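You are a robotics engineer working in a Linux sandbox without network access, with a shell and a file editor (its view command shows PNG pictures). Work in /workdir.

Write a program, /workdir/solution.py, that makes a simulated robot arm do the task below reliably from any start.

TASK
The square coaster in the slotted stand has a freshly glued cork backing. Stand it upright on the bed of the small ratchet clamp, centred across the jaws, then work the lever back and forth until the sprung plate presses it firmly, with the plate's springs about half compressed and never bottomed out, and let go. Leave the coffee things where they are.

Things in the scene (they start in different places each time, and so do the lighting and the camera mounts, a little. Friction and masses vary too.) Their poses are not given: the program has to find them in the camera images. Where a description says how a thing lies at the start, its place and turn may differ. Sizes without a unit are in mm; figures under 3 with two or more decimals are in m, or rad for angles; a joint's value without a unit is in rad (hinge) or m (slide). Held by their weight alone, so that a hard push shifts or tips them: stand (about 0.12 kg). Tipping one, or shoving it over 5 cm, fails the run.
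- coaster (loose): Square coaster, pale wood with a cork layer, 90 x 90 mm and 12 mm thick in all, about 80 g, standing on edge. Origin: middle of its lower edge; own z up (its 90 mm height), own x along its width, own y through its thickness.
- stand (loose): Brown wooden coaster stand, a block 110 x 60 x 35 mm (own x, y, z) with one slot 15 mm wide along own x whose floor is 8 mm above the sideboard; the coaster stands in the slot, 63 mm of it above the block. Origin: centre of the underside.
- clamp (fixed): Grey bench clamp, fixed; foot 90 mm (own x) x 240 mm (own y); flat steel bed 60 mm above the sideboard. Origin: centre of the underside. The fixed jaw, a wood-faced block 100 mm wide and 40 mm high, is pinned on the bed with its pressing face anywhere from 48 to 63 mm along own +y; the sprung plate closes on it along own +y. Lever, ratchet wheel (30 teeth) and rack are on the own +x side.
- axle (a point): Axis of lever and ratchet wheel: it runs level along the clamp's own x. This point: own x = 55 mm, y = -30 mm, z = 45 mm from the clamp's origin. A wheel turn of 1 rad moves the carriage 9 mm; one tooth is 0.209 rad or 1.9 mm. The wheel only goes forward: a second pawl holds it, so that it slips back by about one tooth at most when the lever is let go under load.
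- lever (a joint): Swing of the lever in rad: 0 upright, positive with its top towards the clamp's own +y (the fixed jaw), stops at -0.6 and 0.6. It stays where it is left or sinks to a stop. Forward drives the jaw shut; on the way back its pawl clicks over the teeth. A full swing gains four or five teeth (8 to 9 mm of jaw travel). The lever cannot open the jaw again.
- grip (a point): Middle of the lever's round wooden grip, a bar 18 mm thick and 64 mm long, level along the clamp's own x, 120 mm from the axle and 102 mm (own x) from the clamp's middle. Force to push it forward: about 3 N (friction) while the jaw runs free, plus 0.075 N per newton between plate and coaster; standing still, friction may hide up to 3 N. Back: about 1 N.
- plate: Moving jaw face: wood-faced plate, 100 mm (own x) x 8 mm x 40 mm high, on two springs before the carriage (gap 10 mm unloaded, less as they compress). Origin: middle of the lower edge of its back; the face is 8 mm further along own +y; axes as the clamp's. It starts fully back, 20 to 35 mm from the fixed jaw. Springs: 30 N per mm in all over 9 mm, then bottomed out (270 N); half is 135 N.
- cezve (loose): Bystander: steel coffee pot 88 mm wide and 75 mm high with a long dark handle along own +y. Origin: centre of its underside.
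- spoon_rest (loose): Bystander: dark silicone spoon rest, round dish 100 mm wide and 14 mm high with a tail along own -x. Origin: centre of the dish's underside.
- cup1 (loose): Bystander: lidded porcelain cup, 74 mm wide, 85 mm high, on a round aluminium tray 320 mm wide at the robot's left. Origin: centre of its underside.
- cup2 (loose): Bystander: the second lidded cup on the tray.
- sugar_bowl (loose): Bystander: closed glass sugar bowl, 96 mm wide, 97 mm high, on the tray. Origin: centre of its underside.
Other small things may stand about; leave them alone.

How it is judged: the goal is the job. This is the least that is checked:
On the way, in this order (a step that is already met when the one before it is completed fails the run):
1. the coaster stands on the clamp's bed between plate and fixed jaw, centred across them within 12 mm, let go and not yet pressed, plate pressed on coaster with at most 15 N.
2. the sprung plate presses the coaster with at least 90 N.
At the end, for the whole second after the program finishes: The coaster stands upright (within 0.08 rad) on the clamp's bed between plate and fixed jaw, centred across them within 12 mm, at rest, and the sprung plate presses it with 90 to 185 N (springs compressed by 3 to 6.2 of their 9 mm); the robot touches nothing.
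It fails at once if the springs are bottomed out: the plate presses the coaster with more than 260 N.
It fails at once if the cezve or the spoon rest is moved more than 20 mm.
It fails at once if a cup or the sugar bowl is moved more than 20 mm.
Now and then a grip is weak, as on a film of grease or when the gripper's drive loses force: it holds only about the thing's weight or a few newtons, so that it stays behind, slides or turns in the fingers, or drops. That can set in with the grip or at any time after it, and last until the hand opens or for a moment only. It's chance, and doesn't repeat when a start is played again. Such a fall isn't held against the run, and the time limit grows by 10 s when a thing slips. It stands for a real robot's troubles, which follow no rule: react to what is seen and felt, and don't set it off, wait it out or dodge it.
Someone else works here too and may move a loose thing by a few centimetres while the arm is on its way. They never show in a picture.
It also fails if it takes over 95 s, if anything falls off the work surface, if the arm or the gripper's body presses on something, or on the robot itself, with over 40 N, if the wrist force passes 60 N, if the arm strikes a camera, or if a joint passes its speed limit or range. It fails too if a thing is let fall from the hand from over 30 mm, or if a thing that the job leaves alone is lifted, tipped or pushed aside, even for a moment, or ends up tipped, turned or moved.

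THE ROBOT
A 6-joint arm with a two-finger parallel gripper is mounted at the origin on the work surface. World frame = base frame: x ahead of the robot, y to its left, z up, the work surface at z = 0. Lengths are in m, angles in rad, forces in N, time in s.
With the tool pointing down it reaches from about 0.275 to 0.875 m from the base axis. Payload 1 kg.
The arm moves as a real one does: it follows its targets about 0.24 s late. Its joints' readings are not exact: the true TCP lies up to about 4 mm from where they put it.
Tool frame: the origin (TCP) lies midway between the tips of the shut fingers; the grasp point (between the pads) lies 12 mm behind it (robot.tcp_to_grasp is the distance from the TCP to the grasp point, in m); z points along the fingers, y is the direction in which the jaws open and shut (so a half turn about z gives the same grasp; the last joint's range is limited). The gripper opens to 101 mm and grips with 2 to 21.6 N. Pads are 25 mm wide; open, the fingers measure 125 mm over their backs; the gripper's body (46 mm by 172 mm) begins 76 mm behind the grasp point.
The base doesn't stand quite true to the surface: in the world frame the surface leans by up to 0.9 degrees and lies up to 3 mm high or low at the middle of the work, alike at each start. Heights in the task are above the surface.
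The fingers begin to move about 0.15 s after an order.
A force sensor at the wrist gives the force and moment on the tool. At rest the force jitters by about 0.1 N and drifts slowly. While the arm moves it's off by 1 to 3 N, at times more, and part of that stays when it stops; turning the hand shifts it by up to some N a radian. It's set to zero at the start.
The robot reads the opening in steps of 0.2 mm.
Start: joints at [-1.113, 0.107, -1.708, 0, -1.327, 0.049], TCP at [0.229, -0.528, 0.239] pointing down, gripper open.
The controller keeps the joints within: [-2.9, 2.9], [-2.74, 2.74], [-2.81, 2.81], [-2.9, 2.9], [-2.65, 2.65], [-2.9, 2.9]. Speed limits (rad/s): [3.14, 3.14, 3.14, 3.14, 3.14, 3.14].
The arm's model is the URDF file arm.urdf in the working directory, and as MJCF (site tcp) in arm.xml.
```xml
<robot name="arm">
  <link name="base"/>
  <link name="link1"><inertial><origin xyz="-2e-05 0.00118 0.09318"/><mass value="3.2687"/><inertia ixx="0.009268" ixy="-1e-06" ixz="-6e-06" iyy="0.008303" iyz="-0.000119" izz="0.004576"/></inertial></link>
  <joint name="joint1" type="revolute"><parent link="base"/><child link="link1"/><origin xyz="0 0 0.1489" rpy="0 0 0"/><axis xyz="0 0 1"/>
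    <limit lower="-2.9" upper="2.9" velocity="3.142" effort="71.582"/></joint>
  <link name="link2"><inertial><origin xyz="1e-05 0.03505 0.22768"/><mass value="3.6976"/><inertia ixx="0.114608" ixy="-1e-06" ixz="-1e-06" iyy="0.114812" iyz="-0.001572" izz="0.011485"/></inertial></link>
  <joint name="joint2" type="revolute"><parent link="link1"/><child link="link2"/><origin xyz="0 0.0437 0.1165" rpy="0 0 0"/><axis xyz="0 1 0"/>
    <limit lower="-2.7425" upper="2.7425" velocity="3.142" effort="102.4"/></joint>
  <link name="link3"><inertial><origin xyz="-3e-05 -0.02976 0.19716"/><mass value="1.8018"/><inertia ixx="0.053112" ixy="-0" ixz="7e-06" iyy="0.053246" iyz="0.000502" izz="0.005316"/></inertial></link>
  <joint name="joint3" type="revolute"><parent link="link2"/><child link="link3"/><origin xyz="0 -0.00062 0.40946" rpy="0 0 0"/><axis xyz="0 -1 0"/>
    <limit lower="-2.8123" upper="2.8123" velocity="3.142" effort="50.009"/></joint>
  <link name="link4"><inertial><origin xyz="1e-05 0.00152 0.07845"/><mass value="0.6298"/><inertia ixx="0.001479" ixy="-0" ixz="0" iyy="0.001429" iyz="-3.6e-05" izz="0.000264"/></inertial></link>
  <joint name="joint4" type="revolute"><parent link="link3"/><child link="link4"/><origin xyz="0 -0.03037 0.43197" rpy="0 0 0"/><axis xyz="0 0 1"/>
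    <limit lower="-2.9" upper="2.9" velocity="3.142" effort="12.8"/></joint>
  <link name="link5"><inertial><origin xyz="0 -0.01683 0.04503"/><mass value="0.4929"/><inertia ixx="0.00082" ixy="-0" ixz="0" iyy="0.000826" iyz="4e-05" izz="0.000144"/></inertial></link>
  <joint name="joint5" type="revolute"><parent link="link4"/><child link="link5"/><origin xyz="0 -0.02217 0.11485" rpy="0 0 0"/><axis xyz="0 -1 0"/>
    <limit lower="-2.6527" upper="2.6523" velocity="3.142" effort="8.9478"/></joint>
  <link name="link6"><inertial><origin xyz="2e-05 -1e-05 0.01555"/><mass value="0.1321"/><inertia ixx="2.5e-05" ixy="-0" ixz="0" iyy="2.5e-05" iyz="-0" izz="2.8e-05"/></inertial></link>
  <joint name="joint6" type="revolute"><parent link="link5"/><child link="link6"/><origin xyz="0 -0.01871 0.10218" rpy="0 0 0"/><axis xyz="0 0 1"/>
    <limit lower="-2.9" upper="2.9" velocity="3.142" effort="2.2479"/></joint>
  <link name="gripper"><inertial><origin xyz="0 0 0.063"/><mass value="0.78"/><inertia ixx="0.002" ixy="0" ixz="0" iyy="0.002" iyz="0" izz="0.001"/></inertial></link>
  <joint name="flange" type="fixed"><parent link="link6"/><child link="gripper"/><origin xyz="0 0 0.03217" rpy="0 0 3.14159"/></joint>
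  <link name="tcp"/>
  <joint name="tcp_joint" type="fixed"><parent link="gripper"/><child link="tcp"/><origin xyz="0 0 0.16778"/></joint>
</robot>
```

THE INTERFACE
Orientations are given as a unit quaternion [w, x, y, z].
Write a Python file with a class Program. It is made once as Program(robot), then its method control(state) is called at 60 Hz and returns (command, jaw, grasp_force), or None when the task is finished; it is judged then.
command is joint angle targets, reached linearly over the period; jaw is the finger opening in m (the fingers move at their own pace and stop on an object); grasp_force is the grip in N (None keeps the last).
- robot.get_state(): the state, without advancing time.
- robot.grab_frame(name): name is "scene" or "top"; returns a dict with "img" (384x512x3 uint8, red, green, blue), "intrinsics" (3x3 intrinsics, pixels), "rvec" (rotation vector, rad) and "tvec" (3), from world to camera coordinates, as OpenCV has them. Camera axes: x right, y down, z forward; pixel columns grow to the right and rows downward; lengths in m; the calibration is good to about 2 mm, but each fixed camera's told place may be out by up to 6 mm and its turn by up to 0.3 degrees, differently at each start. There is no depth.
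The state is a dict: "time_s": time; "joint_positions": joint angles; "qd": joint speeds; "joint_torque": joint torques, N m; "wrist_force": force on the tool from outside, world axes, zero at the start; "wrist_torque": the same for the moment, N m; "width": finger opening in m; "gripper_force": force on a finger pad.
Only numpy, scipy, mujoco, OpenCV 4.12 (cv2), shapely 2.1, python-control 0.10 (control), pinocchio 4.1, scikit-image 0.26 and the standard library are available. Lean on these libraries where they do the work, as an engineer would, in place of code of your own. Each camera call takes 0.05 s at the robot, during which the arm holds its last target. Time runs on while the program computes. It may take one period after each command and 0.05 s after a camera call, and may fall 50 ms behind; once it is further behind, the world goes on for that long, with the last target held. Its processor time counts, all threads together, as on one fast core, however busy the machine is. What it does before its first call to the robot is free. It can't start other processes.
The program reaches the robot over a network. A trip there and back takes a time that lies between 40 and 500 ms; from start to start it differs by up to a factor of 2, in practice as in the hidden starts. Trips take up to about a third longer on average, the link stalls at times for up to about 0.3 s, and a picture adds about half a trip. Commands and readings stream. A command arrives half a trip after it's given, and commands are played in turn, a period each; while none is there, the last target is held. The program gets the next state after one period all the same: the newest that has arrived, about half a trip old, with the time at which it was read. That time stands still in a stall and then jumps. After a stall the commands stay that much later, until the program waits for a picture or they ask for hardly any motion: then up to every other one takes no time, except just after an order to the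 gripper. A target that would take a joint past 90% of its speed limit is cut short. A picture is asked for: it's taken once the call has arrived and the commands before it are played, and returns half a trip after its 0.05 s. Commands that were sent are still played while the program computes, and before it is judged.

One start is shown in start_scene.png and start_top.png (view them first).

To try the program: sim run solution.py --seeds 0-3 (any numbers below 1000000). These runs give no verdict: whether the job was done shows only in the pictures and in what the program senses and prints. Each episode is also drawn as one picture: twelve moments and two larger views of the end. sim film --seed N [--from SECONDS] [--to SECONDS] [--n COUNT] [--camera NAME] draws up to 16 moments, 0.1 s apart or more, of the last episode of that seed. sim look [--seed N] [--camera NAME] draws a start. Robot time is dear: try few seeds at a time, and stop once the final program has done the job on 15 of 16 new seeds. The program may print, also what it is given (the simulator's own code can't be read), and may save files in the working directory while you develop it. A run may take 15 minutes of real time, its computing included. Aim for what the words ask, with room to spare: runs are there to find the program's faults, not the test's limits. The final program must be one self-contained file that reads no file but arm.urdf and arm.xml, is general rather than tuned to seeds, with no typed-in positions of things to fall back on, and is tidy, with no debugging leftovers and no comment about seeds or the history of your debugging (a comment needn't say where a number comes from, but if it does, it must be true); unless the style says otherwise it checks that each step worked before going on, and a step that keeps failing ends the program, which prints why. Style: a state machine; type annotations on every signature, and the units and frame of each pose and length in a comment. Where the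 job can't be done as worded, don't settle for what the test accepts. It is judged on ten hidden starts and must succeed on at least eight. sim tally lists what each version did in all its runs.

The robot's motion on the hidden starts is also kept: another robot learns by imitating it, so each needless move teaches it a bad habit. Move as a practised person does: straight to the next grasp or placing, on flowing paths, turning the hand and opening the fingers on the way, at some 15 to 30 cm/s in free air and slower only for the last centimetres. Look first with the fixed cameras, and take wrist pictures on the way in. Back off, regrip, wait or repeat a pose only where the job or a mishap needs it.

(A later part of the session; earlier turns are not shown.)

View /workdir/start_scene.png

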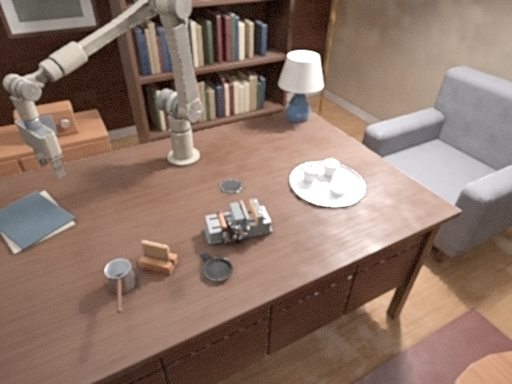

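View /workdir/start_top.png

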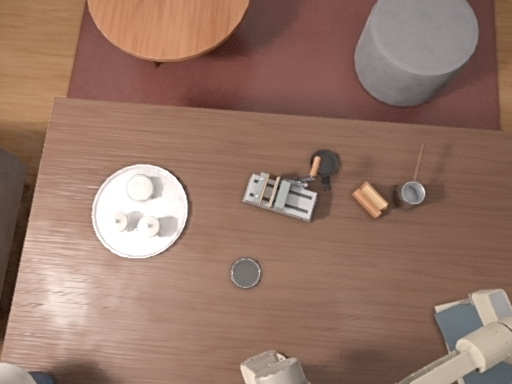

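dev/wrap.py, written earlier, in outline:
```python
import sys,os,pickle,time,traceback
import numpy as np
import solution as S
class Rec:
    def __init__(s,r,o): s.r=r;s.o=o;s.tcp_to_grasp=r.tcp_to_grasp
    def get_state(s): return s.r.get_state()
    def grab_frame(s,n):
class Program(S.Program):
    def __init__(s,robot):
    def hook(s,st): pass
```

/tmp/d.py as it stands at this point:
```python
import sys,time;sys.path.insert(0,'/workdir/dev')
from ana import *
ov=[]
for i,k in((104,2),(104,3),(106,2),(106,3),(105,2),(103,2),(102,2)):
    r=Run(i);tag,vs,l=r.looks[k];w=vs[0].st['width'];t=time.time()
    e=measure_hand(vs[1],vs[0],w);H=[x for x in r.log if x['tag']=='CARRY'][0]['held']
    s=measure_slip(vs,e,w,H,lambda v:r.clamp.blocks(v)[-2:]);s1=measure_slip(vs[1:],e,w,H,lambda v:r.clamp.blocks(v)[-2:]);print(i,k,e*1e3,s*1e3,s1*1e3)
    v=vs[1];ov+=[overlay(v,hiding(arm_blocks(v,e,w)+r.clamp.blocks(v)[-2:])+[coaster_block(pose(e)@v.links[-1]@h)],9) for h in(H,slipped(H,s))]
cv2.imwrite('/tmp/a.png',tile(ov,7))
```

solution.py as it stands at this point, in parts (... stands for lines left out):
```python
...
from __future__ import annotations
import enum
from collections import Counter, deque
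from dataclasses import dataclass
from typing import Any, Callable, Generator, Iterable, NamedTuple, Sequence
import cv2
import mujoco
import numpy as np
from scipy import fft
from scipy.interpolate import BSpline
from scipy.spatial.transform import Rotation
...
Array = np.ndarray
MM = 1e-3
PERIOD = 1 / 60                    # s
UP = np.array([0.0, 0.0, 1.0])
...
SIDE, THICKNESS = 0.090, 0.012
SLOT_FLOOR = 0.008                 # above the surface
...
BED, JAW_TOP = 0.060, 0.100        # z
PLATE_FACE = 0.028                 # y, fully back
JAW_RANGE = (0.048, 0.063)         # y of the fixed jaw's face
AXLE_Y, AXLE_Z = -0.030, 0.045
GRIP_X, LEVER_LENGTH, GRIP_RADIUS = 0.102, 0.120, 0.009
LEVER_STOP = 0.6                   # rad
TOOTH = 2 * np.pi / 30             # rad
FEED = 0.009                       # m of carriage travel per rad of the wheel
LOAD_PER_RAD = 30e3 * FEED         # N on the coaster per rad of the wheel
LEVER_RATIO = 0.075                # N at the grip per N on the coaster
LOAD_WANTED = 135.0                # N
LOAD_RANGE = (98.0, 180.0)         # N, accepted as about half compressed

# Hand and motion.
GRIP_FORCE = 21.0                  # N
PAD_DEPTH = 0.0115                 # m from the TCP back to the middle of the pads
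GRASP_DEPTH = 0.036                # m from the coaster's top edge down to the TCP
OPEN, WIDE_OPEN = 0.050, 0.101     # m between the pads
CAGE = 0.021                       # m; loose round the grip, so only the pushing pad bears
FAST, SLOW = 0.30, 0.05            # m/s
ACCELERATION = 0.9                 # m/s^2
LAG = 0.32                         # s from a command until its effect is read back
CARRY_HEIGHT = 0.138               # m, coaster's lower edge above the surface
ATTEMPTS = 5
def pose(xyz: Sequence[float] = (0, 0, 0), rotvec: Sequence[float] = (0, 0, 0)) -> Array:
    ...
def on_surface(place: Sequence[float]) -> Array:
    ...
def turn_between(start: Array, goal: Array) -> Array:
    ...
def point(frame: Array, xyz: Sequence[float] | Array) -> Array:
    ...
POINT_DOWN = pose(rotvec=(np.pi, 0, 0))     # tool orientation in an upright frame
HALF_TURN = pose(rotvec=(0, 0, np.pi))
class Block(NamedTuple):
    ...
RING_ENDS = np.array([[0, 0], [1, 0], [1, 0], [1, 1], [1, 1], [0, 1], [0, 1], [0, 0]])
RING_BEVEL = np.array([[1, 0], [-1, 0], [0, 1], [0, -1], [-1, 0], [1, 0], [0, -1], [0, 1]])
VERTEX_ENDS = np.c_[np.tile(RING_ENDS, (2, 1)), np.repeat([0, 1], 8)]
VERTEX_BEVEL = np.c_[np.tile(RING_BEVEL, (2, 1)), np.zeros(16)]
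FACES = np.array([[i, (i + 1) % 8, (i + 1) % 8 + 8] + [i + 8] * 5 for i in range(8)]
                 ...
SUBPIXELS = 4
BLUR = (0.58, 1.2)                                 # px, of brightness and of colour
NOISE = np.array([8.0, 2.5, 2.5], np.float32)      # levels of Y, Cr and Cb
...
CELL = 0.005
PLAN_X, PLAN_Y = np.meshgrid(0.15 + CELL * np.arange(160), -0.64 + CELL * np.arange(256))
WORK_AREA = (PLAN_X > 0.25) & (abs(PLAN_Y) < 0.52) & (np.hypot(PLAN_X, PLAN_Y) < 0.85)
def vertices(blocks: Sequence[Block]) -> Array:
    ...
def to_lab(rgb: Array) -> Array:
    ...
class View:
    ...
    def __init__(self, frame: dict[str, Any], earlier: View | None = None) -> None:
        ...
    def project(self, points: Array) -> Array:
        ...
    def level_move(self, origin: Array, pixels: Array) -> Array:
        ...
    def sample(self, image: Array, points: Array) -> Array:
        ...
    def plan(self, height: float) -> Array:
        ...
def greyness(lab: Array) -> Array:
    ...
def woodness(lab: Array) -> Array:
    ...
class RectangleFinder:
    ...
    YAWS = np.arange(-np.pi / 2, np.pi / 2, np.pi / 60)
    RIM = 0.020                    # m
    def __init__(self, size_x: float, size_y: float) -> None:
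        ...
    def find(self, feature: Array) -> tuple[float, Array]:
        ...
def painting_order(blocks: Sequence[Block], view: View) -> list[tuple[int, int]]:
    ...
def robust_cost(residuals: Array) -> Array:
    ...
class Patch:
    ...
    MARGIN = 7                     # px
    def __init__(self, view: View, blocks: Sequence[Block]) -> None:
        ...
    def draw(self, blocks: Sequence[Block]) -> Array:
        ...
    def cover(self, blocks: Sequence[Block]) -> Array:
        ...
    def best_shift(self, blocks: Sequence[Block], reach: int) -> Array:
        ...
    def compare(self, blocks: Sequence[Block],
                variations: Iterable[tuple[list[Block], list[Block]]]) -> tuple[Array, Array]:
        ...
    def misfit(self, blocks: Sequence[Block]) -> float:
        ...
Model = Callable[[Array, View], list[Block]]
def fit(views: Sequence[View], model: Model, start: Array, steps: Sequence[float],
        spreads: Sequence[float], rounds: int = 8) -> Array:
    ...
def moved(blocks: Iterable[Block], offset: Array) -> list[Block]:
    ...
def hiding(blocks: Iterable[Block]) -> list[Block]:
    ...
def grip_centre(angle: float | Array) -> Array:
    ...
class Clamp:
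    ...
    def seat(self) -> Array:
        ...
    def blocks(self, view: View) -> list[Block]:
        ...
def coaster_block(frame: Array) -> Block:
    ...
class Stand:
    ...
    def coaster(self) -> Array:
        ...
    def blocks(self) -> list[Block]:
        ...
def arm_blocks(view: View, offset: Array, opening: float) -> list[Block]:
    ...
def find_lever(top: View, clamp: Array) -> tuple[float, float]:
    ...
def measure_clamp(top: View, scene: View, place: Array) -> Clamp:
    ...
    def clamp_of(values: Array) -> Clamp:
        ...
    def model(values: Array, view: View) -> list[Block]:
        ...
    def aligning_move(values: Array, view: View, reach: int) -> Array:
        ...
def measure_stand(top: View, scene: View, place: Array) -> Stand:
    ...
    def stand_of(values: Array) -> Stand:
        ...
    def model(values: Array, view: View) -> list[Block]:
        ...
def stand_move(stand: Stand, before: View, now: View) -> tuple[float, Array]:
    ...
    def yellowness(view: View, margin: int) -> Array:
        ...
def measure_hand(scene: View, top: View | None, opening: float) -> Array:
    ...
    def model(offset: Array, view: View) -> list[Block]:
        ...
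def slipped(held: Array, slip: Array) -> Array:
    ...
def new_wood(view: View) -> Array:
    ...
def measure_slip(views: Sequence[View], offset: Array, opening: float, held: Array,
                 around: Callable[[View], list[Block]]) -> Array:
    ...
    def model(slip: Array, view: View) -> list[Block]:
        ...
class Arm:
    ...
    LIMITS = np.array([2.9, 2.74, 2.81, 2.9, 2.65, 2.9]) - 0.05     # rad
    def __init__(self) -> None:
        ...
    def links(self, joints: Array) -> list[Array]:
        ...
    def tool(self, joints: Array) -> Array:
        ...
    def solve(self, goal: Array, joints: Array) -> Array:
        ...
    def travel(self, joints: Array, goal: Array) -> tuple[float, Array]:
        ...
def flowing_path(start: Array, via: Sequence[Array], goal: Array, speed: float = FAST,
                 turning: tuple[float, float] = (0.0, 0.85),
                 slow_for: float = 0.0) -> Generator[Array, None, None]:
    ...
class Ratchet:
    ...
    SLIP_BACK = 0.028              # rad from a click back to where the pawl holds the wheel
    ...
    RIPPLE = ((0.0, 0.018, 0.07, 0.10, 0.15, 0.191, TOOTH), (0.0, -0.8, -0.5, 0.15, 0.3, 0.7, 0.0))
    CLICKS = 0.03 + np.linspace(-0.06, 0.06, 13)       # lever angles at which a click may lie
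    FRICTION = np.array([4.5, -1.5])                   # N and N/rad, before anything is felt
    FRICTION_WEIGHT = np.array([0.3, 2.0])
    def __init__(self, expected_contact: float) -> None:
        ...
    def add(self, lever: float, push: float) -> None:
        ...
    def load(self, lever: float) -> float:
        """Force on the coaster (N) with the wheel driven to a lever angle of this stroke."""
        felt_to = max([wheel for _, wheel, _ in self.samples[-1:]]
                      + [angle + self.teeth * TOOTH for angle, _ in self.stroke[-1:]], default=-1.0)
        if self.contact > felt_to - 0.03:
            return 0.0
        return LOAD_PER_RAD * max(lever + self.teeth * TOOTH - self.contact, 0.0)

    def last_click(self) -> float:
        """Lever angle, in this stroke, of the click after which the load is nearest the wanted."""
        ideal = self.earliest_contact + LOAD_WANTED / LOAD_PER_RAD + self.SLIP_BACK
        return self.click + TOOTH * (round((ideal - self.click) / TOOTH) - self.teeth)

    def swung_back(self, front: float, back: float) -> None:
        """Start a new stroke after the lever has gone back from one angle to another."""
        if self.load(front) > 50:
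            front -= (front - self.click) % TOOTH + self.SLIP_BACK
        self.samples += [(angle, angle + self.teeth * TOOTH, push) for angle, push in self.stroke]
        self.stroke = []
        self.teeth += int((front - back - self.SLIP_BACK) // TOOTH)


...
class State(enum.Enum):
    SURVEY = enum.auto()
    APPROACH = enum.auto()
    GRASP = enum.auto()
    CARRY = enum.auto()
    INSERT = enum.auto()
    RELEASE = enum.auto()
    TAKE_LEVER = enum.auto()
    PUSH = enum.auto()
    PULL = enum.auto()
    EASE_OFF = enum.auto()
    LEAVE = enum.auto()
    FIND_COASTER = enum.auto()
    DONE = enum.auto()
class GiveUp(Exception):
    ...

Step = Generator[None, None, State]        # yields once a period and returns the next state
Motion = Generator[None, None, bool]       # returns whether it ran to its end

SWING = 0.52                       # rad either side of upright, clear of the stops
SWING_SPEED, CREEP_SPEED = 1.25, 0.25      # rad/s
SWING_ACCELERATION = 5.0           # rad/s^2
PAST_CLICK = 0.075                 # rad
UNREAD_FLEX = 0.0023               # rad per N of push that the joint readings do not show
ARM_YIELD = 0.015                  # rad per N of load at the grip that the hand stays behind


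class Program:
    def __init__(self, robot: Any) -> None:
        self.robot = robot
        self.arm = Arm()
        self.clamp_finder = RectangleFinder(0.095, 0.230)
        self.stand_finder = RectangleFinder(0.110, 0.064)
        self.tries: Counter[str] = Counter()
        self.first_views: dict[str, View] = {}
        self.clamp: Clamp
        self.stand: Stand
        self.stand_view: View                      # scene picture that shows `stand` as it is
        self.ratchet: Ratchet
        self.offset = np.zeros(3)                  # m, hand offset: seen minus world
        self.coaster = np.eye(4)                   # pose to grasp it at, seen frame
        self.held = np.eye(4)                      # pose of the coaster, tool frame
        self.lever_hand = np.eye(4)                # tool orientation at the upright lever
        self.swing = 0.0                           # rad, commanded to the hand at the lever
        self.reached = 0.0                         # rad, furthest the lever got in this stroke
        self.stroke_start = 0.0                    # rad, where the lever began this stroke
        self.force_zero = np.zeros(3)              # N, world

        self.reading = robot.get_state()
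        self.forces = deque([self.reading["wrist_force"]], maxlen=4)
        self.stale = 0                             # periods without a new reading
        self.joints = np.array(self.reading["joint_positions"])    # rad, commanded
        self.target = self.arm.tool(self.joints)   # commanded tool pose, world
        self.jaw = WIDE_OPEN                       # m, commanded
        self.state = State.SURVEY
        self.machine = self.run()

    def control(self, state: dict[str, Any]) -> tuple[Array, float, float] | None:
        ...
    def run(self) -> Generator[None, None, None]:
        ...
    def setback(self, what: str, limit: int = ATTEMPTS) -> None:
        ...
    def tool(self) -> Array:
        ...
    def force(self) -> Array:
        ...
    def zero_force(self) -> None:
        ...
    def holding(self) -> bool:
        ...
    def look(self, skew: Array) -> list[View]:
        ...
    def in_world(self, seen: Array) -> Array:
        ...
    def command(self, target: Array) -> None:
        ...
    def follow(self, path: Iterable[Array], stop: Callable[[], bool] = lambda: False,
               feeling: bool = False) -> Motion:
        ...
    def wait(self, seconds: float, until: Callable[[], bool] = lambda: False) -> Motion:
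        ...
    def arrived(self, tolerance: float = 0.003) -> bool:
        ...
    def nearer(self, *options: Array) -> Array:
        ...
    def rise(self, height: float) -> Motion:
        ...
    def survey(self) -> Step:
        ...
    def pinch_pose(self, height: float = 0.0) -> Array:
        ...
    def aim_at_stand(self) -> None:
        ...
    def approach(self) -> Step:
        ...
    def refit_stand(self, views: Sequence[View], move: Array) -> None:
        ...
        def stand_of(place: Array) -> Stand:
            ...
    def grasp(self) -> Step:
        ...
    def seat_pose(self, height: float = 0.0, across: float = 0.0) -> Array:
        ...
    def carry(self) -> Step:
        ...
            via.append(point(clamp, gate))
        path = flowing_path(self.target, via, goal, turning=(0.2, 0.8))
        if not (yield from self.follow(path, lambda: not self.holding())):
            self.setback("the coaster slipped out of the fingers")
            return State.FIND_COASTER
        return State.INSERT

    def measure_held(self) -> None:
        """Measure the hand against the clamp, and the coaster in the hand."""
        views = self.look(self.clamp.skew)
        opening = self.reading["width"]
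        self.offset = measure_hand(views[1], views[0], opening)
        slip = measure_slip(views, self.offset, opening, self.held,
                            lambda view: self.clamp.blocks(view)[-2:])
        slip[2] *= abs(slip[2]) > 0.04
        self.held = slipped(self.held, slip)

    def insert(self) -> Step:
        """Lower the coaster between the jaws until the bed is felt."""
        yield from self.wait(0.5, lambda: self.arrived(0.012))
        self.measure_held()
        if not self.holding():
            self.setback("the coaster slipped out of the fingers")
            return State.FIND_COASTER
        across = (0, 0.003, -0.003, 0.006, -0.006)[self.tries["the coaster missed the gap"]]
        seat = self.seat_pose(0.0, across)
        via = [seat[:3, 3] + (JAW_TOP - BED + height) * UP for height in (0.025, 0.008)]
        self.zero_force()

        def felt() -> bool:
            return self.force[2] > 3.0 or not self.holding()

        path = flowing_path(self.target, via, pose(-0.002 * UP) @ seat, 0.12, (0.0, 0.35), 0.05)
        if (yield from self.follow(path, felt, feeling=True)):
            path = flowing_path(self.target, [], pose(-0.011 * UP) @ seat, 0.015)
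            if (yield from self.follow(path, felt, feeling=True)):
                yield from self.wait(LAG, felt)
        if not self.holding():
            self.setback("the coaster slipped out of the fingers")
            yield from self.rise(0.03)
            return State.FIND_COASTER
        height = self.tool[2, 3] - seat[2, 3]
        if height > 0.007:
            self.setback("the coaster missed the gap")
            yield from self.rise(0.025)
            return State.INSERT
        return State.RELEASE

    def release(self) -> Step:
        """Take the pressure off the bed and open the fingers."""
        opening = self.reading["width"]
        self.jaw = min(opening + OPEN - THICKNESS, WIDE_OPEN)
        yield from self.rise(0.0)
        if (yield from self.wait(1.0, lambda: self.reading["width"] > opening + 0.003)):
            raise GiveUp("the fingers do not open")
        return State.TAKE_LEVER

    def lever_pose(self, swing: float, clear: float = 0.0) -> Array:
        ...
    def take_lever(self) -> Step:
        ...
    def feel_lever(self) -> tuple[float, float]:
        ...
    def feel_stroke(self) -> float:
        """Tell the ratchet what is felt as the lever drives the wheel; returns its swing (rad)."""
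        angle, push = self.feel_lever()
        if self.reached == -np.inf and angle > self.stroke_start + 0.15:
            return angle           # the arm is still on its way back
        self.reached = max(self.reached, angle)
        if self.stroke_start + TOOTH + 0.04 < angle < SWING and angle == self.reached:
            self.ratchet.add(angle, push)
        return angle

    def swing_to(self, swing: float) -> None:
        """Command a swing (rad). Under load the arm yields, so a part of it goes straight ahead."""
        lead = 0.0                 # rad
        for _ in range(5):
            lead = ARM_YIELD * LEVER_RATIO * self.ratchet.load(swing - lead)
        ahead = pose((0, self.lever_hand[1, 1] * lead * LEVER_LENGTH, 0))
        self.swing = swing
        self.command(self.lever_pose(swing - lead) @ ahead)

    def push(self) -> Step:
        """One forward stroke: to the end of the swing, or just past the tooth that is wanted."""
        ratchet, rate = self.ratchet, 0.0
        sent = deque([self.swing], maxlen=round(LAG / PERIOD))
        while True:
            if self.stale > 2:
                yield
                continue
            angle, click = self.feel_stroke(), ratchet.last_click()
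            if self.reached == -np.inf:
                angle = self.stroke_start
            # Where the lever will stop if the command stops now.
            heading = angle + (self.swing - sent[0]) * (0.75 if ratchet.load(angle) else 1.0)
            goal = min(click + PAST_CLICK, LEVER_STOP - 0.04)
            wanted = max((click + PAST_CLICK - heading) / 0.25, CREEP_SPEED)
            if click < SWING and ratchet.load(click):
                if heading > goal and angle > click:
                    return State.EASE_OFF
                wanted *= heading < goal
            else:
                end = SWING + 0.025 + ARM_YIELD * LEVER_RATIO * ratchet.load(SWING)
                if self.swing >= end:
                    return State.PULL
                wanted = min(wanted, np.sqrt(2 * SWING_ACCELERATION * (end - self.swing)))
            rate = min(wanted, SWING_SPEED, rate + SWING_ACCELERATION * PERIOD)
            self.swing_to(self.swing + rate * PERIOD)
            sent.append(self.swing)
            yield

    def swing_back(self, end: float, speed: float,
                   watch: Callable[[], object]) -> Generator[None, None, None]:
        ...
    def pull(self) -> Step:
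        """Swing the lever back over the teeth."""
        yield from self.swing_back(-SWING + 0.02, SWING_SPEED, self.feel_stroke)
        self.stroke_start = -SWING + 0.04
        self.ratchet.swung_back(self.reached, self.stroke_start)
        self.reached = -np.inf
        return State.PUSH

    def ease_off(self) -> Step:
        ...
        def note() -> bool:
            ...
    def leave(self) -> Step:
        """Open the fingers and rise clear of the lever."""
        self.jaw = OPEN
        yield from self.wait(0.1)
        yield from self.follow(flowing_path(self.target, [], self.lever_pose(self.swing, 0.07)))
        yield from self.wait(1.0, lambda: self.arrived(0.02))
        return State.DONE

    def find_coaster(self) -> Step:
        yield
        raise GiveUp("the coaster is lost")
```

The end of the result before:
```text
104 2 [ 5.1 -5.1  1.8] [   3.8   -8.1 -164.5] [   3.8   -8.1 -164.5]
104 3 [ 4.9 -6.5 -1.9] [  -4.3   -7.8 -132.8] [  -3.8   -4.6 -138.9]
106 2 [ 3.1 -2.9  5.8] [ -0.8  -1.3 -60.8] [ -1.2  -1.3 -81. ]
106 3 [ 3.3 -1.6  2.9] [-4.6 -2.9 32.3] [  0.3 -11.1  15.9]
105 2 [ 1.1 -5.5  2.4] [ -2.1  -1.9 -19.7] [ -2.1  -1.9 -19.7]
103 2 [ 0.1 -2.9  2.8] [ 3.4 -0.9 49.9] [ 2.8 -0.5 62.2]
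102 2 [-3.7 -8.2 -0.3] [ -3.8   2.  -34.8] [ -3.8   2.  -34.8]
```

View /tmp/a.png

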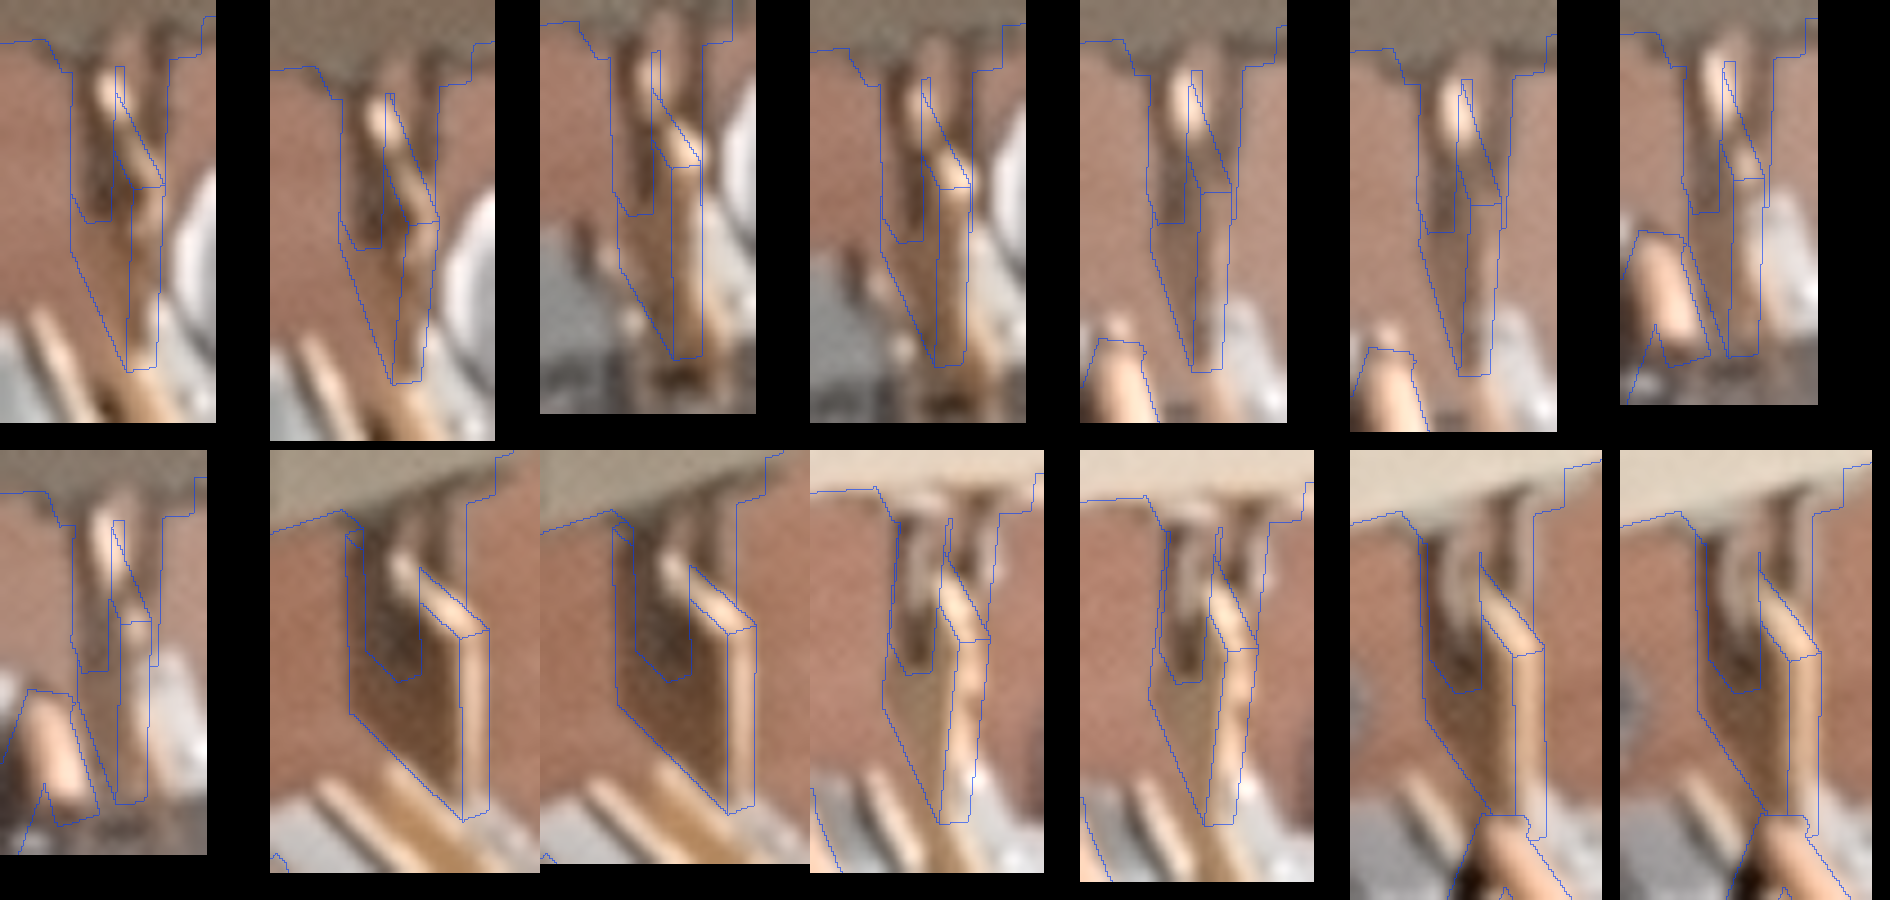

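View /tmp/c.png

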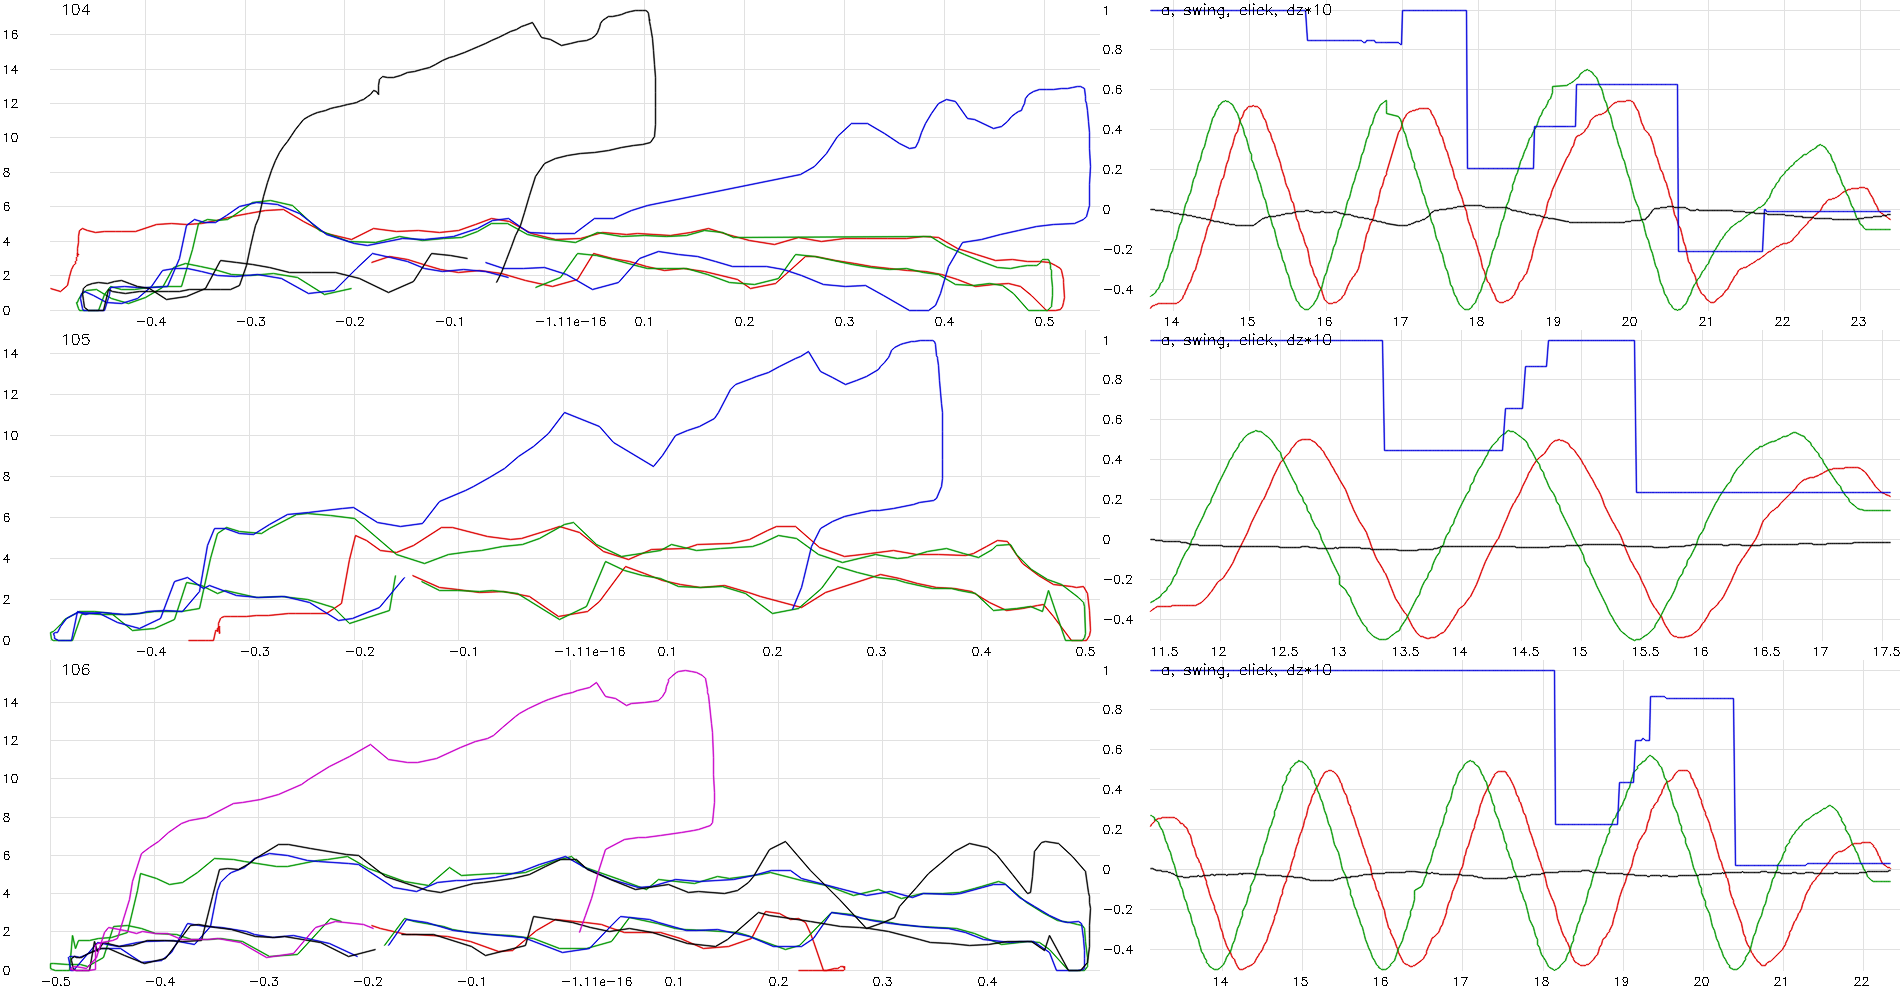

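```bash
cd /workdir; python - <<'E'
exec(open('/workdir/dev/ed.py').read())
between("    def measure_held(","    def release(",'''    def insert(self) -> Step:
        """Measure the hand against the clamp, then lower the coaster until the bed is felt."""
        yield from self.wait(0.5, lambda: self.arrived(0.012))
        top, scene = self.look(self.clamp.skew)
        self.offset = measure_hand(scene, top, self.reading["width"])
        across = (0, -0.004, 0.004, -0.008, 0.008)[self.tries["the coaster missed the gap"]]
        seat = self.seat_pose(0.0, across)
        via = [seat[:3, 3] + (JAW_TOP - BED + height) * UP for height in (0.025, 0.008)]
        self.zero_force()

        def felt() -> bool:
            return self.force[2] > 3.0 or not self.holding()

        path = flowing_path(self.target, via, pose(-0.002 * UP) @ seat, 0.12, (0.0, 0.35), 0.05)
        if (yield from self.follow(path, felt, feeling=True)):
            path = flowing_path(self.target, [], pose(-0.009 * UP) @ seat, 0.015)
            if (yield from self.follow(path, felt, feeling=True)):
                yield from self.wait(LAG, felt)
        if not self.holding():
            self.setback("the coaster slipped out of the fingers")
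            return State.FIND_COASTER
        height = self.tool[2, 3] - seat[2, 3]
        if height > JAW_TOP - BED - 0.006:
            self.setback("the coaster missed the gap")
            yield from self.rise(0.02)
            return State.INSERT
        self.doubtful |= abs(height) > 0.005
        return State.RELEASE

''')
rep("        self.force_zero = np.zeros(3) ","        self.lead = 0.0                            # rad of `swing` that the arm's yield takes up\n        self.doubtful = False                      # the coaster may have moved in the fingers\n        self.force_zero = np.zeros(3) ")
rep('''        ahead = pose((0, self.lever_hand[1, 1] * lead * LEVER_LENGTH, 0))
        self.swing = swing
        self.command(self.lever_pose(swing - lead) @ ahead)
''','''        self.lead += np.clip(lead - self.lead, -0.3 * PERIOD, 0.3 * PERIOD)
        ahead = pose((0, self.lever_hand[1, 1] * self.lead * LEVER_LENGTH, 0))
        self.swing = swing
        self.command(self.lever_pose(swing - self.lead) @ ahead)
''')
rep('''        if self.stroke_start + TOOTH + 0.04 < angle < SWING and angle == self.reached:
''','''        # The driving pawl bites within a tooth; under load, the push shows at once that it has.
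        load = self.ratchet.load(angle)
        driving = (angle > self.stroke_start + TOOTH + 0.04 if load < 50
                   else push > 3 + LEVER_RATIO * (load - 20) or angle > self.stroke_start + 1.5 * TOOTH)
        if driving and angle == self.reached and angle < SWING:
''')
rep('''            wanted = max((click + PAST_CLICK - heading) / 0.25, CREEP_SPEED)
            if click < SWING and ratchet.load(click):
''','''            wanted = max((click + PAST_CLICK - heading) / 0.25, CREEP_SPEED)
            if not ratchet.load(click):
                wanted = max((ratchet.ideal() + 0.05 - heading) / 0.25, CREEP_SPEED)
            if click < SWING and ratchet.load(click):
''')
rep('''            rate = min(wanted, SWING_SPEED, rate + SWING_ACCELERATION * PERIOD)
''','''            change = SWING_ACCELERATION * PERIOD
            rate = min(np.clip(wanted, rate - 1.5 * change, rate + change), SWING_SPEED)
''')
between("    def last_click(","    def swung_back(",'''    def ideal(self) -> float:
        """The earliest lever angle, in this stroke, at which the load may be the wanted one."""
        return self.earliest_contact + LOAD_WANTED / LOAD_PER_RAD - self.teeth * TOOTH

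    def last_click(self) -> float:
        """Lever angle, in this stroke, of the click after which the load is nearest the wanted."""
        return self.click + TOOTH * round((self.ideal() + self.SLIP_BACK - self.click) / TOOTH)

''')
rep("LOAD_WANTED = 135.0 ","LOAD_WANTED = 137.0 ")
rep("PAST_CLICK = 0.075 ","PAST_CLICK = 0.055 ")
rep('''        yield from self.swing_back(-SWING + 0.02, SWING_SPEED, self.feel_stroke)
        self.stroke_start = -SWING + 0.04
''','''        end = -SWING - 0.015 + self.ratchet.click - Ratchet.CLICKS.mean()
        yield from self.swing_back(end, SWING_SPEED, self.feel_stroke)
        self.stroke_start = end + 0.025
''')
between("    def find_coaster(",None,'''    def find_coaster(self) -> Step:
        self.jaw = OPEN
        goal = self.target.copy()
        side = 0.6 if np.arctan2(*self.tool[1::-1, 3]) > 0 else -0.6
        goal = pose(rotvec=(0, 0, side)) @ goal
        goal[2, 3] = 0.26
        yield from self.follow(flowing_path(self.target, [np.r_[self.target[:2, 3], 0.26]], goal))
        yield from self.wait(0.3)
        self.look(self.clamp.skew)
        raise GiveUp("the coaster is lost")
''')
save()
E
cat > dev/touch.py <<'E'
import sys;sys.path.insert(0,'/workdir/dev')
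import wrap,numpy as np
from wrap import S
class Program(wrap.Program):
    def release(s):
        yield from s.rise(.004);yield from s.wait(.4)
        C=s.in_world(s.clamp.frame);y=C[:3,1];T=s.target.copy();out=[]
        for d in(1,-1):
            s.zero_force();rec=[]
            def felt():
                rec.append((-d*s.force@y,S.point(np.linalg.inv(C)@s.tool,(0,0,.02))[1]));return rec[-1][0]>3
            yield from s.follow(S.flowing_path(s.target,[],S.pose(d*.02*y)@T,.015),felt,True);yield from s.wait(.3,lambda:felt() and False)
            out.append(np.median([p for f,p in rec if 2.5<f<4] or [np.nan])*1e3+6*d)
            yield from s.follow(S.flowing_path(s.target,[],T));yield from s.wait(.4)
        print('TOUCH plate err %.1f jaw %.1f (vision %.1f) centre err %.1f'%(out[1]-28,out[0]-out[1]+28,s.clamp.jaw*1e3,np.mean(out)-14-s.clamp.jaw*500),s.offset*1e3)
        return S.State.DONE
E
cat > dev/drop.py <<'E'
import sys;sys.path.insert(0,'/workdir/dev')
import wrap,numpy as np
from wrap import S
class Program(wrap.Program):
    def hook(s,st):
        if s.state.name=='CARRY' and not hasattr(s,'dropped'):
            if not hasattr(s,'t0'):
                s.t0=st['time_s'];s.when=np.random.default_rng(int(s.clamp.frame[0,3]*1e3)).uniform(.45,2.0)
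            if st['time_s']>s.t0+s.when: s.dropped=1;s.jaw=.03;print('drop at',round(s.when,2))
E
sim run dev/touch.py --seeds 4-9 | grep -v -e drawn -e printed; sim run dev/touch.py --seeds 2-2 | grep -v -e drawn -e printed; sim run dev/drop.py --seeds 10-11
```

```text
seed 4: ran (14.63 s, 0.41 s of it while the program computed)
  peaks (forces smoothed over 0.04 s; joint_speed as a share of its limit): {'wrist_N': 9.08, 'joint_speed': 0.48}
    TOUCH plate err -1.9 jaw 53.9 (vision 52.6) centre err -1.2 [-7.9 -4.8  1.7]
    id 110 APPROACH@0.0 GRASP@2.4 CARRY@4.0 INSERT@6.2 RELEASE@8.7 DONE@13.3
seed 5: ran (8.15 s, 0.42 s of it while the program computed)
  peaks (forces smoothed over 0.04 s; joint_speed as a share of its limit): {'wrist_N': 1.53, 'joint_speed': 0.32}
    4.6 s: the coaster slipped out of the fingers
    Gave up in FIND_COASTER: the coaster is lost
    id 111 APPROACH@0.0 GRASP@2.5 CARRY@4.0 FIND_COASTER@4.6
seed 6: ran (14.57 s, 0.35 s of it while the program computed)
  peaks (forces smoothed over 0.04 s; joint_speed as a share of its limit): {'wrist_N': 9.52, 'joint_speed': 0.33}
    TOUCH plate err 0.6 jaw 57.9 (vision 56.8) centre err 1.2 [-2.9 -3.2  1.3]
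    id 109 APPROACH@0.0 GRASP@2.3 CARRY@4.0 INSERT@6.2 RELEASE@8.4 DONE@13.2
seed 7: ran (14.66 s, 0.25 s of it while the program computed)
  peaks (forces smoothed over 0.04 s; joint_speed as a share of its limit): {'wrist_N': 9.51, 'joint_speed': 0.29}
    TOUCH plate err -0.5 jaw 61.5 (vision 60.5) centre err -0.1 [-3.5 -3.7 -0.3]
    id 108 APPROACH@0.0 GRASP@2.0 CARRY@3.4 INSERT@5.7 RELEASE@7.8 DONE@13.3
seed 8: ran (14.57 s, 0.71 s of it while the program computed)
  peaks (forces smoothed over 0.04 s; joint_speed as a share of its limit): {'wrist_N': 10.73, 'joint_speed': 0.2}
    TOUCH plate err 0.4 jaw 54.3 (vision 53.3) centre err 0.9 [-0.1 -4.5  0.4]
    id 112 APPROACH@0.0 GRASP@2.6 CARRY@4.3 INSERT@6.3 RELEASE@8.5 DONE@13.2
seed 9: ran (14.62 s, 0.28 s of it while the program computed)
  peaks (forces smoothed over 0.04 s; joint_speed as a share of its limit): {'wrist_N': 10.08, 'joint_speed': 0.3}
    TOUCH plate err -1.5 jaw 62.1 (vision 62.4) centre err -1.7 [ 6.3 -1.9  2.4]
    id 113 APPROACH@0.0 GRASP@2.3 CARRY@3.7 INSERT@6.1 RELEASE@8.2 DONE@13.3
6 run
seed 2: ran (14.95 s, 0.42 s of it while the program computed)
  peaks (forces smoothed over 0.04 s; joint_speed as a share of its limit): {'wrist_N': 10.99, 'joint_speed': 0.28}
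    TOUCH plate err -4.9 jaw 59.3 (vision 58.0) centre err -4.3 [ 4.8 -5.4  1.6]
    id 114 APPROACH@0.0 GRASP@2.3 CARRY@3.8 INSERT@6.2 RELEASE@8.7 DONE@13.6
1 run
seed 10: ran (9.71 s, 0.31 s of it while the program computed)
  peaks (forces smoothed over 0.04 s; joint_speed as a share of its limit): {'wrist_N': 2.51, 'joint_speed': 0.37}
  printed:
    drop at 1.46
    6.2 s: the coaster slipped out of the fingers
    Gave up in FIND_COASTER: the coaster is lost
    id 116 APPROACH@0.0 GRASP@2.2 CARRY@3.9 INSERT@5.5 FIND_COASTER@5.8
seed 11: ran (7.88 s, 0.22 s of it while the program computed)
  peaks (forces smoothed over 0.04 s; joint_speed as a share of its limit): {'wrist_N': 2.34, 'joint_speed': 0.17}
  printed:
    drop at 0.47
    4.4 s: the coaster slipped out of the fingers
    Gave up in FIND_COASTER: the coaster is lost
    id 115 APPROACH@0.0 GRASP@2.2 CARRY@3.6 FIND_COASTER@4.4
seed 10 drawn, picture: /workdir/pics/film_38_10.png
seed 11 drawn, picture: /workdir/pics/film_38_11.png
2 run
```

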